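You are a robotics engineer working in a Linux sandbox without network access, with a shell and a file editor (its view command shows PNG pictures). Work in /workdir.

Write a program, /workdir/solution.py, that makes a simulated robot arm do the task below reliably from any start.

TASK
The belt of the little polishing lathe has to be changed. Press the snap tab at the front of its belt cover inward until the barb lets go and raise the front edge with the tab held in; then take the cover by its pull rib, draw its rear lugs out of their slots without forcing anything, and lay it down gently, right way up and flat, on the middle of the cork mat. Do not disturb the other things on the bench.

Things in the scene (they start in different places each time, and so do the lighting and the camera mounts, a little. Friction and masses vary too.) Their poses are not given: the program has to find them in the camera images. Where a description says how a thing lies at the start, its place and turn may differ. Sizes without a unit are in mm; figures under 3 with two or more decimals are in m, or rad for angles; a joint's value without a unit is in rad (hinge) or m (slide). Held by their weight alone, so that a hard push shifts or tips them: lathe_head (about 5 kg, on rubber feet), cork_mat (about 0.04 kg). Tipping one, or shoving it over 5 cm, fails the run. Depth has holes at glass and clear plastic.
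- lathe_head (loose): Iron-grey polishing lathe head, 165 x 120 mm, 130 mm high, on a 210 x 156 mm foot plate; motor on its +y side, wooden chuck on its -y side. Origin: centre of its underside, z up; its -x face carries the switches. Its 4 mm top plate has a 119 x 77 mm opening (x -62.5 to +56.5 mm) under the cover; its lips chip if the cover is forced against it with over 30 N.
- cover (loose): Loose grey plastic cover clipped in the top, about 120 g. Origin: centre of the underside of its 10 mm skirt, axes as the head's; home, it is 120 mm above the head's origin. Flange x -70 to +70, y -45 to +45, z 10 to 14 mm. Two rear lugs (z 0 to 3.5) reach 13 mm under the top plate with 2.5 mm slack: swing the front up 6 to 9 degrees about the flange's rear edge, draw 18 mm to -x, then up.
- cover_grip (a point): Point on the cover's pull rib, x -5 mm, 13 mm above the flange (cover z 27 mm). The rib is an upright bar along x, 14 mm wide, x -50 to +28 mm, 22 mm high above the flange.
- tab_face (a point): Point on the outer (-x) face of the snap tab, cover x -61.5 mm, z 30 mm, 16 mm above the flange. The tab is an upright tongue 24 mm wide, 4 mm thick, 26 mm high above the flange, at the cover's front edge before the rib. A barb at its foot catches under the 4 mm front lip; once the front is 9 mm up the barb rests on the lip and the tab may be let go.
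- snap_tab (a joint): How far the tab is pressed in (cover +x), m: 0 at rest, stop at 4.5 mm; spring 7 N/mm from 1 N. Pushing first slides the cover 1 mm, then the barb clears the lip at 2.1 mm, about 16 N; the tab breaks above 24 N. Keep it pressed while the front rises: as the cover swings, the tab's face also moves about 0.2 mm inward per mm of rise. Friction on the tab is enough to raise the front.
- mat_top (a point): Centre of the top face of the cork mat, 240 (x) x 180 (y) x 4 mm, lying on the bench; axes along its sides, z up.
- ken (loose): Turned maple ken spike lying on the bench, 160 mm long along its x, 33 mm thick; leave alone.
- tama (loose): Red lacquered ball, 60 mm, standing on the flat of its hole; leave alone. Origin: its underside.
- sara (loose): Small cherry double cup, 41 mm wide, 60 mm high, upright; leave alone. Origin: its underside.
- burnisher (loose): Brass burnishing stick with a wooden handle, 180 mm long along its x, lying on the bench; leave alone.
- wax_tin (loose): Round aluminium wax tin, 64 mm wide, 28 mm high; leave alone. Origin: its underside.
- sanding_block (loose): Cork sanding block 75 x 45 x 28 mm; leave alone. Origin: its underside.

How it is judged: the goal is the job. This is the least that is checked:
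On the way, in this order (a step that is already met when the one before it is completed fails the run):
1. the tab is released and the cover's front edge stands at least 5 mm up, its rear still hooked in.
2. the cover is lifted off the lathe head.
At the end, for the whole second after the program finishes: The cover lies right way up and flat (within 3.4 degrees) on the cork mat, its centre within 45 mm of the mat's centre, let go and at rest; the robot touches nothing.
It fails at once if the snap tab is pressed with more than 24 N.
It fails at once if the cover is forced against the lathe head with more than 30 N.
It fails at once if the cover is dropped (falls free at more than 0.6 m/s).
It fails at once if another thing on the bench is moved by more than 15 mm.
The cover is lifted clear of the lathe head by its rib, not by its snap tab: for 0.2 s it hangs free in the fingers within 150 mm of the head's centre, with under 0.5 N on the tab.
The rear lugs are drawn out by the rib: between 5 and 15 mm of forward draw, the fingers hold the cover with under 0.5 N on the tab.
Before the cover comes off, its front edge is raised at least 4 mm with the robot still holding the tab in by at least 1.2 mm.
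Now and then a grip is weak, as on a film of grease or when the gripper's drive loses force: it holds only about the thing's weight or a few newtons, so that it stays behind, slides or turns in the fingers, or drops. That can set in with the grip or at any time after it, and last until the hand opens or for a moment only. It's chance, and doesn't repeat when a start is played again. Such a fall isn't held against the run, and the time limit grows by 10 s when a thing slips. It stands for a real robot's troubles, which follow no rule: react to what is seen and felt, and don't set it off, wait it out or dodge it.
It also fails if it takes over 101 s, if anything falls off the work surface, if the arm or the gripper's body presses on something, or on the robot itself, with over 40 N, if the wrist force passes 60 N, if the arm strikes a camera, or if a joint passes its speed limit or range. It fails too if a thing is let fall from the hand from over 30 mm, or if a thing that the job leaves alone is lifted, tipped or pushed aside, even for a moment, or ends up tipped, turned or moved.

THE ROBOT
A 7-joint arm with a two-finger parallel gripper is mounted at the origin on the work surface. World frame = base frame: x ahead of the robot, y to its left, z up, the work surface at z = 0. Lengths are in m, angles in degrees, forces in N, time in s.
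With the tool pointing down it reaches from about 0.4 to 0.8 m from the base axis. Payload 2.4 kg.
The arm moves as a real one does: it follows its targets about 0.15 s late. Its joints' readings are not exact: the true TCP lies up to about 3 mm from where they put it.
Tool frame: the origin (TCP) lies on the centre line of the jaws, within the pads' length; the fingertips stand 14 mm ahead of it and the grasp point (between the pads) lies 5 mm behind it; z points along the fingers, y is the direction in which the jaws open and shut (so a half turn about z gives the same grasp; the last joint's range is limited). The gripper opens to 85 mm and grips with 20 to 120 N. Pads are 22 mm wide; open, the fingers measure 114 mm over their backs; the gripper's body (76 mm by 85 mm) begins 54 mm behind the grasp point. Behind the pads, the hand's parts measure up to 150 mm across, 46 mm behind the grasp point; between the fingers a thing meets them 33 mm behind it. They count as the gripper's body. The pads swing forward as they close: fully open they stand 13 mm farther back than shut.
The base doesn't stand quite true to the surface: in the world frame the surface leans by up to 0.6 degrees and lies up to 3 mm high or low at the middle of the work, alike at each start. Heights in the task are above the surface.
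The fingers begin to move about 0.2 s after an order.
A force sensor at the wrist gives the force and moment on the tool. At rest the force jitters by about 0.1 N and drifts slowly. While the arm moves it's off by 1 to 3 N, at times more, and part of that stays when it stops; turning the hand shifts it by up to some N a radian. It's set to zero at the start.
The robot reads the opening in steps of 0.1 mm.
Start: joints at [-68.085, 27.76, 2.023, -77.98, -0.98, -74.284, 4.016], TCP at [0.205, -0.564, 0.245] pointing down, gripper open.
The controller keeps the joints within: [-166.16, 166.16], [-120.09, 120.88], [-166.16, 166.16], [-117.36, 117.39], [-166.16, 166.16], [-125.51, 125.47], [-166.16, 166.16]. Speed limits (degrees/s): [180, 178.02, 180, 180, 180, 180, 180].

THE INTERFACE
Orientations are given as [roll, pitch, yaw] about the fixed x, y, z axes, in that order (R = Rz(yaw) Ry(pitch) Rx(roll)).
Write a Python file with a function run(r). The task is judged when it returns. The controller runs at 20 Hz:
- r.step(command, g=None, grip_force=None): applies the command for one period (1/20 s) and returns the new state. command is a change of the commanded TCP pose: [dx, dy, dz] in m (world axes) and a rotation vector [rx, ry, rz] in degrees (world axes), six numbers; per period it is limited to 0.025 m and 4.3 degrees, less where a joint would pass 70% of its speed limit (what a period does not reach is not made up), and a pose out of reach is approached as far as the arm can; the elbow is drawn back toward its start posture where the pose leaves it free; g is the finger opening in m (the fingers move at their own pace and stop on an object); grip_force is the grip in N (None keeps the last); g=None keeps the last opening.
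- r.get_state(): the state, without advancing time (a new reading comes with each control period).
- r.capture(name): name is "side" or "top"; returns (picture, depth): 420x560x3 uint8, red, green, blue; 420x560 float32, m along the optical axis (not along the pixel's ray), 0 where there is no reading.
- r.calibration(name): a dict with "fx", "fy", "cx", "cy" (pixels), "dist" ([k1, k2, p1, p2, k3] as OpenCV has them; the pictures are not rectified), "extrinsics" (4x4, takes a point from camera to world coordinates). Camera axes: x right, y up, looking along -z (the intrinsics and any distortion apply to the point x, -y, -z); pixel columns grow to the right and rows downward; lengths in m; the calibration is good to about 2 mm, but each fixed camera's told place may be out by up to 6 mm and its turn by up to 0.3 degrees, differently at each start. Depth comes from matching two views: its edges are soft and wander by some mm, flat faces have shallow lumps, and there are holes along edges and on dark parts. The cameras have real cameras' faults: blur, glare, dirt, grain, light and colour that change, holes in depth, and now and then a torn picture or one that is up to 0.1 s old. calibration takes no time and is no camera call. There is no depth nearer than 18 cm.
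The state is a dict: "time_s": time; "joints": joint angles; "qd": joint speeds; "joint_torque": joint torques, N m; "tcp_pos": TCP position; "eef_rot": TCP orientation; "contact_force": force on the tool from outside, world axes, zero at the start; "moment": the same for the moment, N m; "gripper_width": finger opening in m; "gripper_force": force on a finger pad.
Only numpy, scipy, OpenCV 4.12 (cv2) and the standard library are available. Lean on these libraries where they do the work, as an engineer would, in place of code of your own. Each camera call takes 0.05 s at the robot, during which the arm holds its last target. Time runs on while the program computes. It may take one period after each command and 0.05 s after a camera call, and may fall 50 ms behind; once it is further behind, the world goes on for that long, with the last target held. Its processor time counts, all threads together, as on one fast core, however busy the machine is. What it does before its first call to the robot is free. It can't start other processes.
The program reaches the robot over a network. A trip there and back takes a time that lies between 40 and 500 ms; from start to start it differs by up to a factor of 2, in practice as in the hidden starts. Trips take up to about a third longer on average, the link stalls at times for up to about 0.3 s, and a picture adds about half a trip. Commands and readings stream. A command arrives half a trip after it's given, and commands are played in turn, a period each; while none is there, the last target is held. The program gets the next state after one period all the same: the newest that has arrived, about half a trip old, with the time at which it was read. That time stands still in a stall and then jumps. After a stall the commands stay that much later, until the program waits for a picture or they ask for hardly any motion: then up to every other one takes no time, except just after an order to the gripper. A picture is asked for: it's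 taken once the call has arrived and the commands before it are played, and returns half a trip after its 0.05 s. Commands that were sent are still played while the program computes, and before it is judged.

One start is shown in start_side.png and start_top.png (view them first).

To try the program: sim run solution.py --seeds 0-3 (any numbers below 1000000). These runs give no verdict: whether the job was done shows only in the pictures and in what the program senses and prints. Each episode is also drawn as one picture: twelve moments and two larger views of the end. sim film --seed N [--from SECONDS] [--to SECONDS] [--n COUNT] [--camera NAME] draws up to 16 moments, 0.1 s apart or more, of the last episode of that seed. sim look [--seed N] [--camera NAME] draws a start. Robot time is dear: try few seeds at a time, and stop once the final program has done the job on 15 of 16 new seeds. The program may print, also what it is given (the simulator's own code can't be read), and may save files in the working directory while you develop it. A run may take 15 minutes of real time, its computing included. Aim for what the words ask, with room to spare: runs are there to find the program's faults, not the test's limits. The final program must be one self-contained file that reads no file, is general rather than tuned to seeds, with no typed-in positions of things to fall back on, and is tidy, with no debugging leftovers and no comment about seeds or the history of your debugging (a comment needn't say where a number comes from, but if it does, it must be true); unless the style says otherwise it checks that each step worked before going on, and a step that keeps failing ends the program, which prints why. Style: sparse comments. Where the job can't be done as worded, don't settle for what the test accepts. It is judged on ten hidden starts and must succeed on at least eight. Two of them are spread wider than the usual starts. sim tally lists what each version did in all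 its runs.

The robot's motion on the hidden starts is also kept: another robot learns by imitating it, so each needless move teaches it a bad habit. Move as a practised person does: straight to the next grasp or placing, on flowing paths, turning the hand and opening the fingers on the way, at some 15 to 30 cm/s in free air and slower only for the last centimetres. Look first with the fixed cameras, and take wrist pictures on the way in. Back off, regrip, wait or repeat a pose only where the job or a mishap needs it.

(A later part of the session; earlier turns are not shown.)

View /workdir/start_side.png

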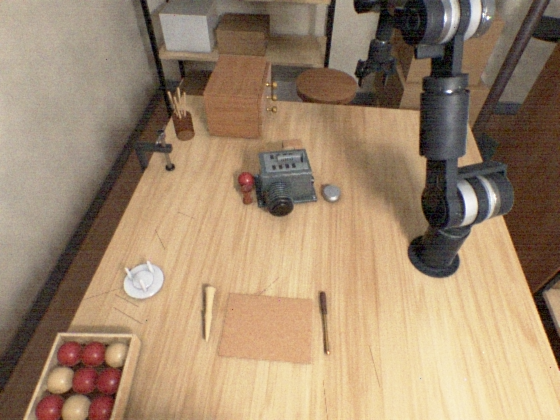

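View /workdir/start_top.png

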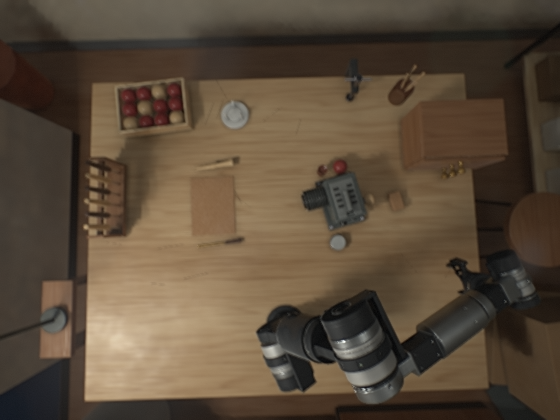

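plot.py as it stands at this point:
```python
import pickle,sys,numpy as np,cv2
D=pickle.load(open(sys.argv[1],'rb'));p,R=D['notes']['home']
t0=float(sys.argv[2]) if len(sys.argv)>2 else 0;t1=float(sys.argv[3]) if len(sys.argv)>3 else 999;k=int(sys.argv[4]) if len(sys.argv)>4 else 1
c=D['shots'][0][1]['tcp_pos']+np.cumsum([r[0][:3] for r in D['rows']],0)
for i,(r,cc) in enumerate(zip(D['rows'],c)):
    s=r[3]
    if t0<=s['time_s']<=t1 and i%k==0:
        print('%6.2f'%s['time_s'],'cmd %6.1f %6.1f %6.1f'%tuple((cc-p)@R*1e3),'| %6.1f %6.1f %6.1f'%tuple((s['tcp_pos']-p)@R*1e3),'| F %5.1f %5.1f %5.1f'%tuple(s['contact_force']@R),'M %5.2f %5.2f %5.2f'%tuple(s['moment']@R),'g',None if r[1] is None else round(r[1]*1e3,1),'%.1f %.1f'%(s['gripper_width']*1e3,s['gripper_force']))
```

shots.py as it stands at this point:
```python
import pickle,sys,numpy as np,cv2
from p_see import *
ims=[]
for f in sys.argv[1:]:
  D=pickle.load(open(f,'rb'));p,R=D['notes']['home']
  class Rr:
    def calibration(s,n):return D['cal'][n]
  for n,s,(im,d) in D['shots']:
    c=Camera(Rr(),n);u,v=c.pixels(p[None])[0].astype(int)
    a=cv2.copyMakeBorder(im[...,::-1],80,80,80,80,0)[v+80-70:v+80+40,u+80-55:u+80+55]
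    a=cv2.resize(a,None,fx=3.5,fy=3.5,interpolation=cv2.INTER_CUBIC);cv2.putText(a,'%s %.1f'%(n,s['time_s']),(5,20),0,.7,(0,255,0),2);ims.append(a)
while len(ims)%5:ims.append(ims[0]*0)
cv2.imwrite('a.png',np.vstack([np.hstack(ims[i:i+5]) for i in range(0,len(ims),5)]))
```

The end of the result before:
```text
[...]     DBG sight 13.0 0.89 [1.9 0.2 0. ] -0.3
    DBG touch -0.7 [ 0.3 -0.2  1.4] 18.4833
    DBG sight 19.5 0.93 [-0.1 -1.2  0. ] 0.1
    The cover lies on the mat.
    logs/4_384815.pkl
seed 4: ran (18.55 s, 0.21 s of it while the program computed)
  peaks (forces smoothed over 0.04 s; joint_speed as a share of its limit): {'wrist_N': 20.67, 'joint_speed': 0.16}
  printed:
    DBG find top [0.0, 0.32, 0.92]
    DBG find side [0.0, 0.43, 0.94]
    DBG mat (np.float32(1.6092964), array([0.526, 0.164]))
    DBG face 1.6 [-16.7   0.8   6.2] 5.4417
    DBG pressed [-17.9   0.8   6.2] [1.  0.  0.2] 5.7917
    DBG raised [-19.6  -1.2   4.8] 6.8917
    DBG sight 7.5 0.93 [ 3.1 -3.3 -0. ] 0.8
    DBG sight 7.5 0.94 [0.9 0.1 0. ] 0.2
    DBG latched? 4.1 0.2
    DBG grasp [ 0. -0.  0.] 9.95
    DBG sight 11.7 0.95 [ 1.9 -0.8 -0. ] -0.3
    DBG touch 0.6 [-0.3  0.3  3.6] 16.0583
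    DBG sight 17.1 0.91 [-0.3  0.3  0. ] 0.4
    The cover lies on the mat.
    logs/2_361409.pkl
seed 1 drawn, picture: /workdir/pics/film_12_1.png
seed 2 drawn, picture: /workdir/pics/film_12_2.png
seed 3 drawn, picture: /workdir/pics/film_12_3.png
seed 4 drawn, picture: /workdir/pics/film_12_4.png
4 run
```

```bash
cd /workdir; python plot.py logs/3_* 6.4 13.6 2;  python plot.py logs/3_* 16 19.5 2; python shots.py logs/3_* logs/5_*
```

View /workdir/a.png

View /workdir/pics/film_12_1.png

```text
  6.49 cmd  -66.5    0.0   52.3 |  -73.2   -0.4   50.7 | F -20.3   1.6   4.5 M  0.19  3.61 -0.02 g None 0.0 10.2
  6.58 cmd  -68.4    0.0   52.0 |  -73.0   -0.4   51.4 | F -20.3   1.5   4.4 M  0.20  3.63 -0.01 g None 0.0 10.3
  6.69 cmd  -70.3    0.0   51.7 |  -73.0   -0.4   51.7 | F -20.0   1.6   4.4 M  0.17  3.57 -0.03 g None 0.0 10.1
  6.79 cmd  -73.0    0.0   51.3 |  -73.2   -0.4   51.7 | F -18.3   1.7   4.1 M  0.16  3.29 -0.03 g None 0.0 9.4
  6.89 cmd  -76.8    0.0   50.7 |  -73.9   -0.4   51.4 | F -15.4   1.5   3.9 M  0.12  2.76 -0.02 g None 0.0 7.9
  6.99 cmd  -80.6    0.0   50.1 |  -74.7   -0.4   51.1 | F -11.3   1.1   2.7 M  0.08  1.96  0.01 g None 0.0 5.7
  7.09 cmd  -82.5    0.0   49.8 |  -75.8   -0.4   50.9 | F  -5.5   0.7   0.8 M  0.03  0.90  0.00 g 50.0 0.0 2.7
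  7.43 cmd  -82.5    0.0   49.8 |  -81.7   -0.3   50.8 | F  -0.2   0.8   0.0 M -0.02 -0.06 -0.01 g 50.0 8.3 0.0
  7.53 cmd  -82.5    0.0   49.8 |  -81.8   -0.3   50.8 | F  -0.1   0.9   0.1 M -0.01 -0.06  0.01 g 50.0 22.1 0.0
  7.62 cmd  -82.5    0.0   49.8 |  -82.0   -0.3   50.7 | F  -0.3   0.8  -0.0 M -0.01 -0.07 -0.01 g 50.0 37.0 0.0
  7.73 cmd  -78.5    0.0   49.2 |  -82.2   -0.4   50.7 | F  -0.2   0.7  -0.2 M -0.02 -0.07 -0.02 g None 49.9 0.0
  7.83 cmd  -73.1    0.0   48.5 |  -82.4   -0.4   50.8 | F  -0.2   0.6  -0.2 M -0.00 -0.03 -0.02 g None 50.0 0.0
  7.93 cmd  -64.3    0.0   47.3 |  -80.8   -0.4   50.8 | F  -0.6   0.4  -0.1 M -0.01 -0.06 -0.01 g None 50.0 0.0
  8.03 cmd  -50.6    0.0   45.4 |  -76.8   -0.2   50.6 | F  -0.4   0.6   0.3 M -0.01 -0.04 -0.01 g None 50.0 0.0
  8.12 cmd  -36.4    0.0   43.5 |  -70.2   -0.1   49.6 | F  -0.5   0.9   0.7 M -0.01 -0.04 -0.00 g None 50.0 0.0
  8.23 cmd  -26.3    0.0   42.1 |  -58.7   -0.1   47.9 | F  -0.7   0.6   0.1 M -0.03 -0.03  0.00 g None 50.0 0.0
  8.33 cmd  -19.5    0.0   41.2 |  -45.2    0.2   45.8 | F   0.0   0.8   0.2 M  0.01 -0.07  0.00 g None 50.0 0.0
  8.43 cmd  -14.9    0.0   40.6 |  -33.1    0.2   43.7 | F   0.7   0.4  -0.4 M -0.02 -0.06  0.01 g None 50.0 0.0
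  8.53 cmd  -10.9    0.0   40.0 |  -24.2    0.1   42.2 | F   0.4   0.9  -0.1 M -0.01 -0.05 -0.02 g None 50.0 0.0
  8.62 cmd  -10.9    0.0   40.0 |  -18.6    0.0   41.5 | F   0.0   0.4  -0.3 M -0.02 -0.05 -0.02 g 32.5 50.0 0.0
  8.72 cmd  -10.9    0.0   40.0 |  -14.1   -0.1   41.2 | F   0.5   0.6  -0.7 M -0.02 -0.05 -0.00 g 29.5 50.0 0.0
  8.83 cmd  -10.9    0.0   40.0 |  -11.4   -0.2   41.0 | F   0.2   0.4   0.0 M -0.02 -0.06 -0.01 g 26.5 50.0 0.0
  8.93 cmd  -10.9    0.0   40.0 |  -11.1   -0.2   41.0 | F   0.1   0.7  -0.2 M -0.01 -0.04 -0.00 g 23.5 40.4 0.0
  9.03 cmd  -10.9    0.0   40.0 |  -10.9   -0.2   41.2 | F  -0.2   0.6  -0.2 M -0.03 -0.04 -0.00 g 20.5 29.9 0.0
  9.13 cmd  -10.9    0.0   40.0 |  -10.8   -0.2   41.2 | F  -0.1   0.6  -0.2 M -0.00 -0.04  0.00 g 17.5 26.8 0.0
  9.23 cmd  -10.9    0.0   40.0 |  -10.7   -0.7   41.3 | F  -0.1  -2.0   1.2 M -0.53 -0.01  0.01 g 14.5 23.8 1.3
  9.33 cmd  -10.9   -0.4   40.1 |  -10.7   -2.1   41.5 | F  -0.3  -3.9   2.2 M -0.86  0.05  0.03 g 11.5 20.9 2.2
  9.43 cmd  -10.9   -1.1   40.1 |  -10.7   -3.2   41.6 | F  -0.5  -8.6   4.4 M -1.84  0.06  0.09 g 0.0 18.2 4.8
  9.53 cmd  -10.9   -2.1   40.2 |  -10.7   -4.6   41.8 | F  -0.8  -8.6   4.0 M -1.67  0.10  0.10 g 0.0 14.9 4.2
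  9.63 cmd  -10.9   -2.8   40.2 |  -10.7   -5.2   41.9 | F  -0.2  -7.2   2.7 M -1.55 -0.06  0.03 g 0.0 13.3 26.0
  9.73 cmd  -10.9   -3.3   40.2 |  -10.7   -5.2   41.9 | F  -0.9  -6.7   2.0 M -1.47  0.05 -0.01 g 0.0 13.3 25.9
  9.82 cmd  -10.9   -3.9   40.3 |  -10.7   -5.3   41.8 | F  -0.5  -5.4   2.3 M -1.22 -0.01 -0.02 g 0.0 13.3 26.0
  9.93 cmd  -10.9   -4.3   40.3 |  -10.7   -5.3   41.8 | F  -0.7  -4.6   2.3 M -1.02  0.03 -0.08 g 0.0 13.3 25.9
 10.03 cmd  -10.9   -4.6   40.3 |  -10.7   -5.4   41.8 | F  -0.8  -4.1   2.6 M -0.95  0.03 -0.10 g 0.0 13.3 25.9
 10.12 cmd  -10.9   -5.1   40.4 |  -10.7   -5.4   41.7 | F  -0.7  -4.4   3.0 M -0.96  0.06 -0.08 g 0.0 13.3 26.0
 10.23 cmd  -10.9   -5.6   40.5 |  -10.7   -5.4   41.7 | F  -0.9  -4.3   3.4 M -0.95  0.10 -0.08 g 0.0 13.3 26.1
 10.32 cmd  -10.9   -5.9   40.5 |  -10.7   -5.5   41.7 | F  -0.7  -4.1   3.6 M -0.89  0.10 -0.09 g 0.0 13.3 26.1
 10.43 cmd  -10.9   -6.2   40.6 |  -10.7   -5.5   41.6 | F  -0.9  -3.4   4.1 M -0.74  0.13 -0.12 g 0.0 13.3 26.1
 10.53 cmd  -10.9   -6.5   40.7 |  -10.7   -5.6   41.6 | F  -1.0  -2.7   4.3 M -0.60  0.12 -0.13 g 0.0 13.3 26.2
 10.63 cmd  -10.9   -6.7   40.7 |  -10.7   -5.6   41.6 | F  -1.0  -1.9   4.2 M -0.44  0.13 -0.14 g 0.0 13.3 26.2
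 10.73 cmd  -10.9   -6.8   40.8 |  -10.7   -5.6   41.6 | F  -0.9  -0.8   4.4 M -0.26  0.15 -0.15 g 0.0 13.3 26.2
 10.83 cmd  -10.9   -6.8   40.9 |  -10.7   -5.7   41.6 | F  -0.8  -0.1   4.3 M -0.09  0.14 -0.18 g 0.0 13.3 26.1
 10.93 cmd  -10.9   -6.7   41.0 |  -10.7   -5.8   41.6 | F  -0.8   0.8   3.9 M  0.05  0.13 -0.17 g 0.0 13.3 26.1
 11.03 cmd  -10.9   -6.8   41.0 |  -10.7   -5.9   41.6 | F  -0.6   1.4   3.6 M  0.22  0.10 -0.10 g 0.0 13.3 26.0
 11.13 cmd  -10.9   -6.6   41.1 |  -10.7   -6.0   41.6 | F  -0.6   2.0   3.1 M  0.31  0.11 -0.06 g 0.0 13.3 25.9
 11.23 cmd  -10.9   -6.5   41.1 |  -10.7   -6.3   41.7 | F  -0.6   1.8   2.5 M  0.28  0.05 -0.04 g 0.0 13.3 25.8
 11.33 cmd  -10.8   -6.4   41.2 |  -10.7   -6.6   41.7 | F  -0.4   1.5   1.8 M  0.23  0.04 -0.03 g None 13.3 25.8
 11.43 cmd  -10.7   -6.4   41.6 |  -10.8   -6.9   41.7 | F  -0.2   1.4   1.2 M  0.14 -0.01 -0.02 g None 13.3 25.7
 11.53 cmd  -10.3   -6.4   42.3 |  -10.8   -7.0   41.8 | F   0.1   0.7  -0.1 M  0.05 -0.09 -0.02 g None 13.3 25.5
 11.62 cmd   -9.9   -6.4   43.2 |  -11.0   -7.1   42.0 | F   0.0   0.8  -1.2 M  0.00 -0.09 -0.01 g None 13.3 25.4
 11.73 cmd   -9.5   -6.4   44.1 |  -10.9   -7.5   42.7 | F  -0.1   0.8  -1.3 M  0.01 -0.06 -0.02 g None 13.3 25.4
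 11.83 cmd   -9.2   -6.4   44.8 |  -10.3   -7.5   43.5 | F   0.1   0.5  -1.1 M -0.01 -0.08 -0.01 g None 13.3 25.4
 11.93 cmd   -9.0   -6.4   45.2 |   -9.7   -7.2   44.2 | F  -0.0   0.6  -1.1 M  0.01 -0.09 -0.01 g None 13.3 25.4
 12.03 cmd   -9.1   -6.4   45.3 |   -9.3   -7.0   45.0 | F  -0.3   0.5  -1.2 M -0.04 -0.01 -0.02 g None 13.3 25.4
 12.13 cmd  -10.0   -6.4   45.3 |   -9.0   -7.0   45.6 | F  -0.7   0.7  -1.5 M -0.01  0.03 -0.01 g None 13.3 25.4
 12.22 cmd  -11.7   -6.4   45.3 |   -8.9   -7.0   45.9 | F  -0.4   0.5  -1.4 M -0.03  0.00 -0.03 g None 13.3 25.4
 12.33 cmd  -13.9   -6.4   45.3 |   -8.9   -6.9   45.9 | F   0.0   0.7  -1.5 M -0.02 -0.10  0.02 g None 13.3 25.4
 12.43 cmd  -16.4   -6.4   45.3 |   -9.9   -6.9   45.9 | F   0.2   0.6  -0.9 M  0.00 -0.20 -0.02 g None 13.3 25.5
 12.53 cmd  -19.1   -6.4   45.3 |  -11.9   -6.9   45.9 | F   0.3   0.5  -1.0 M  0.03 -0.19  0.01 g None 13.3 25.5
 12.62 cmd  -21.8   -6.4   45.3 |  -14.3   -7.0   46.0 | F  -0.1   0.3  -1.0 M -0.01 -0.15 -0.01 g None 13.3 25.4
 12.73 cmd  -24.2   -6.4   45.3 |  -17.3   -7.3   46.1 | F   0.3   0.5  -1.3 M -0.01 -0.12  0.01 g None 13.3 25.4
 12.83 cmd  -26.2   -6.4   45.3 |  -20.0   -7.1   46.2 | F  -0.3   0.8  -1.1 M  0.01 -0.11  0.00 g None 13.3 25.4
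 12.93 cmd  -27.5   -6.4   45.3 |  -22.5   -6.9   46.3 | F  -0.1   0.4  -1.3 M -0.01 -0.11  0.01 g None 13.3 25.4
 13.03 cmd  -28.0   -6.4   45.3 |  -24.7   -6.8   46.3 | F  -0.1   0.8  -1.6 M -0.02 -0.10  0.02 g None 13.3 25.4
 13.38 cmd  -28.0   -6.4   47.3 |  -27.7   -6.7   46.3 | F  -0.1   0.6  -1.4 M -0.01 -0.11 -0.00 g None 13.3 25.4
 13.47 cmd  -28.0   -6.4   49.3 |  -27.7   -6.7   46.2 | F  -0.1   0.6  -1.4 M -0.01 -0.12  0.01 g None 13.3 25.4
 13.58 cmd  -27.9   -6.4   52.2 |  -27.7   -6.7   46.7 | F   0.0   0.4  -1.6 M -0.01 -0.14 -0.00 g None 13.3 25.4
 16.08 cmd -184.8  407.0   24.8 | -177.6  385.5   73.2 | F  -0.7   1.1  -0.9 M  0.01  0.03 -0.00 g None 13.3 25.4
 16.18 cmd -185.7  408.9    0.7 | -180.5  397.3   58.5 | F  -0.4   1.2  -0.8 M  0.01 -0.00  0.02 g None 13.3 25.4
 16.27 cmd -185.7  408.8  -23.0 | -183.7  404.8   41.2 | F  -0.3   0.8  -0.9 M  0.02  0.02 -0.00 g None 13.3 25.4
 16.38 cmd -185.7  408.6  -40.3 | -185.6  409.4   17.8 | F  -0.1   0.4  -0.4 M  0.02  0.03 -0.02 g None 13.3 25.4
 16.48 cmd -185.8  408.5  -52.0 | -186.4  410.4   -5.9 | F   0.0   0.1  -1.4 M -0.02  0.01 -0.00 g None 13.3 25.4
 16.58 cmd -185.8  408.4  -59.9 | -186.9  409.9  -27.1 | F  -0.1   0.4  -2.1 M -0.02  0.00 -0.01 g None 13.3 25.4
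 16.68 cmd -185.8  408.3  -65.1 | -187.0  409.5  -42.8 | F  -0.9   0.5  -2.3 M -0.02  0.02 -0.01 g None 13.3 25.4
 16.77 cmd -185.8  408.3  -68.7 | -186.5  409.1  -52.4 | F  -0.7   0.3  -1.8 M -0.02  0.00 -0.00 g None 13.3 25.4
 16.88 cmd -185.8  408.3  -71.0 | -185.7  408.5  -59.9 | F  -0.3   0.3  -1.1 M -0.03  0.00 -0.02 g None 13.3 25.4
 16.98 cmd -185.8  408.2  -72.6 | -185.3  408.2  -64.5 | F   0.0   0.5  -1.9 M -0.00 -0.02  0.00 g None 13.3 25.4
 17.08 cmd -185.8  408.2  -73.8 | -185.3  408.1  -67.7 | F  -0.2   1.2  -1.4 M -0.01  0.01 -0.01 g None 13.3 25.4
 17.18 cmd -185.8  408.2  -75.0 | -185.4  408.1  -70.0 | F  -0.6   0.4  -1.5 M -0.01  0.00  0.02 g None 13.3 25.4
 17.28 cmd -185.8  408.2  -76.2 | -185.4  408.0  -71.6 | F  -0.2   0.7  -1.2 M  0.00 -0.02 -0.01 g None 13.3 25.4
 17.38 cmd -185.8  408.2  -77.4 | -185.5  408.0  -73.0 | F  -0.4   0.9  -1.3 M -0.02 -0.01 -0.01 g None 13.3 25.4
 17.48 cmd -185.8  408.2  -77.9 | -185.5  408.0  -74.1 | F  -0.1   0.5  -1.8 M -0.01 -0.01  0.01 g None 13.3 25.4
 17.58 cmd -185.8  408.2  -78.4 | -185.6  407.9  -75.5 | F   0.0   0.6  -1.3 M -0.00  0.00 -0.00 g None 13.3 25.4
 17.68 cmd -185.8  408.2  -78.9 | -185.7  407.8  -76.5 | F  -0.2   0.6  -1.5 M -0.02  0.01  0.00 g None 13.3 25.4
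 17.78 cmd -185.8  408.2  -79.4 | -185.8  407.7  -77.2 | F  -0.3   0.7  -1.3 M -0.03 -0.00  0.00 g None 13.3 25.4
 17.88 cmd -185.8  408.2  -79.9 | -185.9  407.6  -77.8 | F  -0.2   0.6  -1.3 M -0.02  0.00  0.01 g None 13.3 25.4
 17.98 cmd -185.8  408.2  -80.4 | -186.0  407.5  -78.4 | F  -0.3   0.8  -1.2 M -0.02 -0.01 -0.01 g None 13.3 25.4
 18.08 cmd -185.8  408.2  -80.9 | -186.1  407.4  -79.0 | F  -0.1   0.7  -1.1 M -0.03 -0.00 -0.01 g None 13.3 25.4
 18.18 cmd -185.8  408.1  -81.4 | -186.2  407.3  -79.5 | F   0.1   0.6  -1.0 M -0.02 -0.00 -0.01 g None 13.3 25.4
 18.28 cmd -185.8  408.1  -81.7 | -186.0  407.4  -79.8 | F  -0.6   0.4   1.3 M -0.04  0.17  0.03 g 40.0 13.3 25.7
 18.38 cmd -185.8  408.1  -81.7 | -185.8  407.6  -79.9 | F  -1.6  -0.5   5.3 M -0.15  0.43  0.02 g 40.0 13.3 26.2
 18.48 cmd -185.8  408.1  -81.7 | -185.7  407.6  -79.9 | F  -2.5  -0.7   7.2 M -0.23  0.56 -0.00 g 40.0 13.3 26.5
 18.58 cmd -185.8  408.1  -81.7 | -185.6  407.8  -80.0 | F  -0.2   1.2  -0.0 M -0.01 -0.01 -0.03 g 40.0 15.8 0.0
 18.68 cmd -185.8  408.1  -79.3 | -185.5  407.9  -80.7 | F   0.1   0.8   0.2 M -0.01 -0.01 -0.01 g None 30.3 0.0
 18.78 cmd -185.8  408.1  -73.8 | -185.6  407.9  -80.9 | F  -0.1   0.9   0.1 M -0.02 -0.01 -0.02 g None 40.0 0.0
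 18.88 cmd -185.8  408.1  -65.0 | -185.5  407.9  -80.6 | F   0.0   0.9  -0.3 M -0.02 -0.00  0.01 g None 40.0 0.0
 18.98 cmd -185.8  408.1  -51.1 | -186.0  407.4  -78.2 | F  -0.3   1.1  -0.8 M -0.02  0.01 -0.01 g None 40.0 0.0
 19.07 cmd -185.8  408.1  -35.4 | -186.0  407.5  -71.4 | F  -0.5   0.3  -1.1 M -0.01 -0.01  0.00 g None 40.0 0.0
 19.18 cmd -185.8  408.1  -24.5 | -185.9  407.6  -59.2 | F  -0.1   0.6  -0.6 M -0.01 -0.01  0.01 g None 40.0 0.0
 19.28 cmd -185.8  408.1  -16.7 | -185.5  407.9  -44.1 | F   0.1   0.4   0.2 M -0.00  0.00 -0.01 g None 40.0 0.0
```

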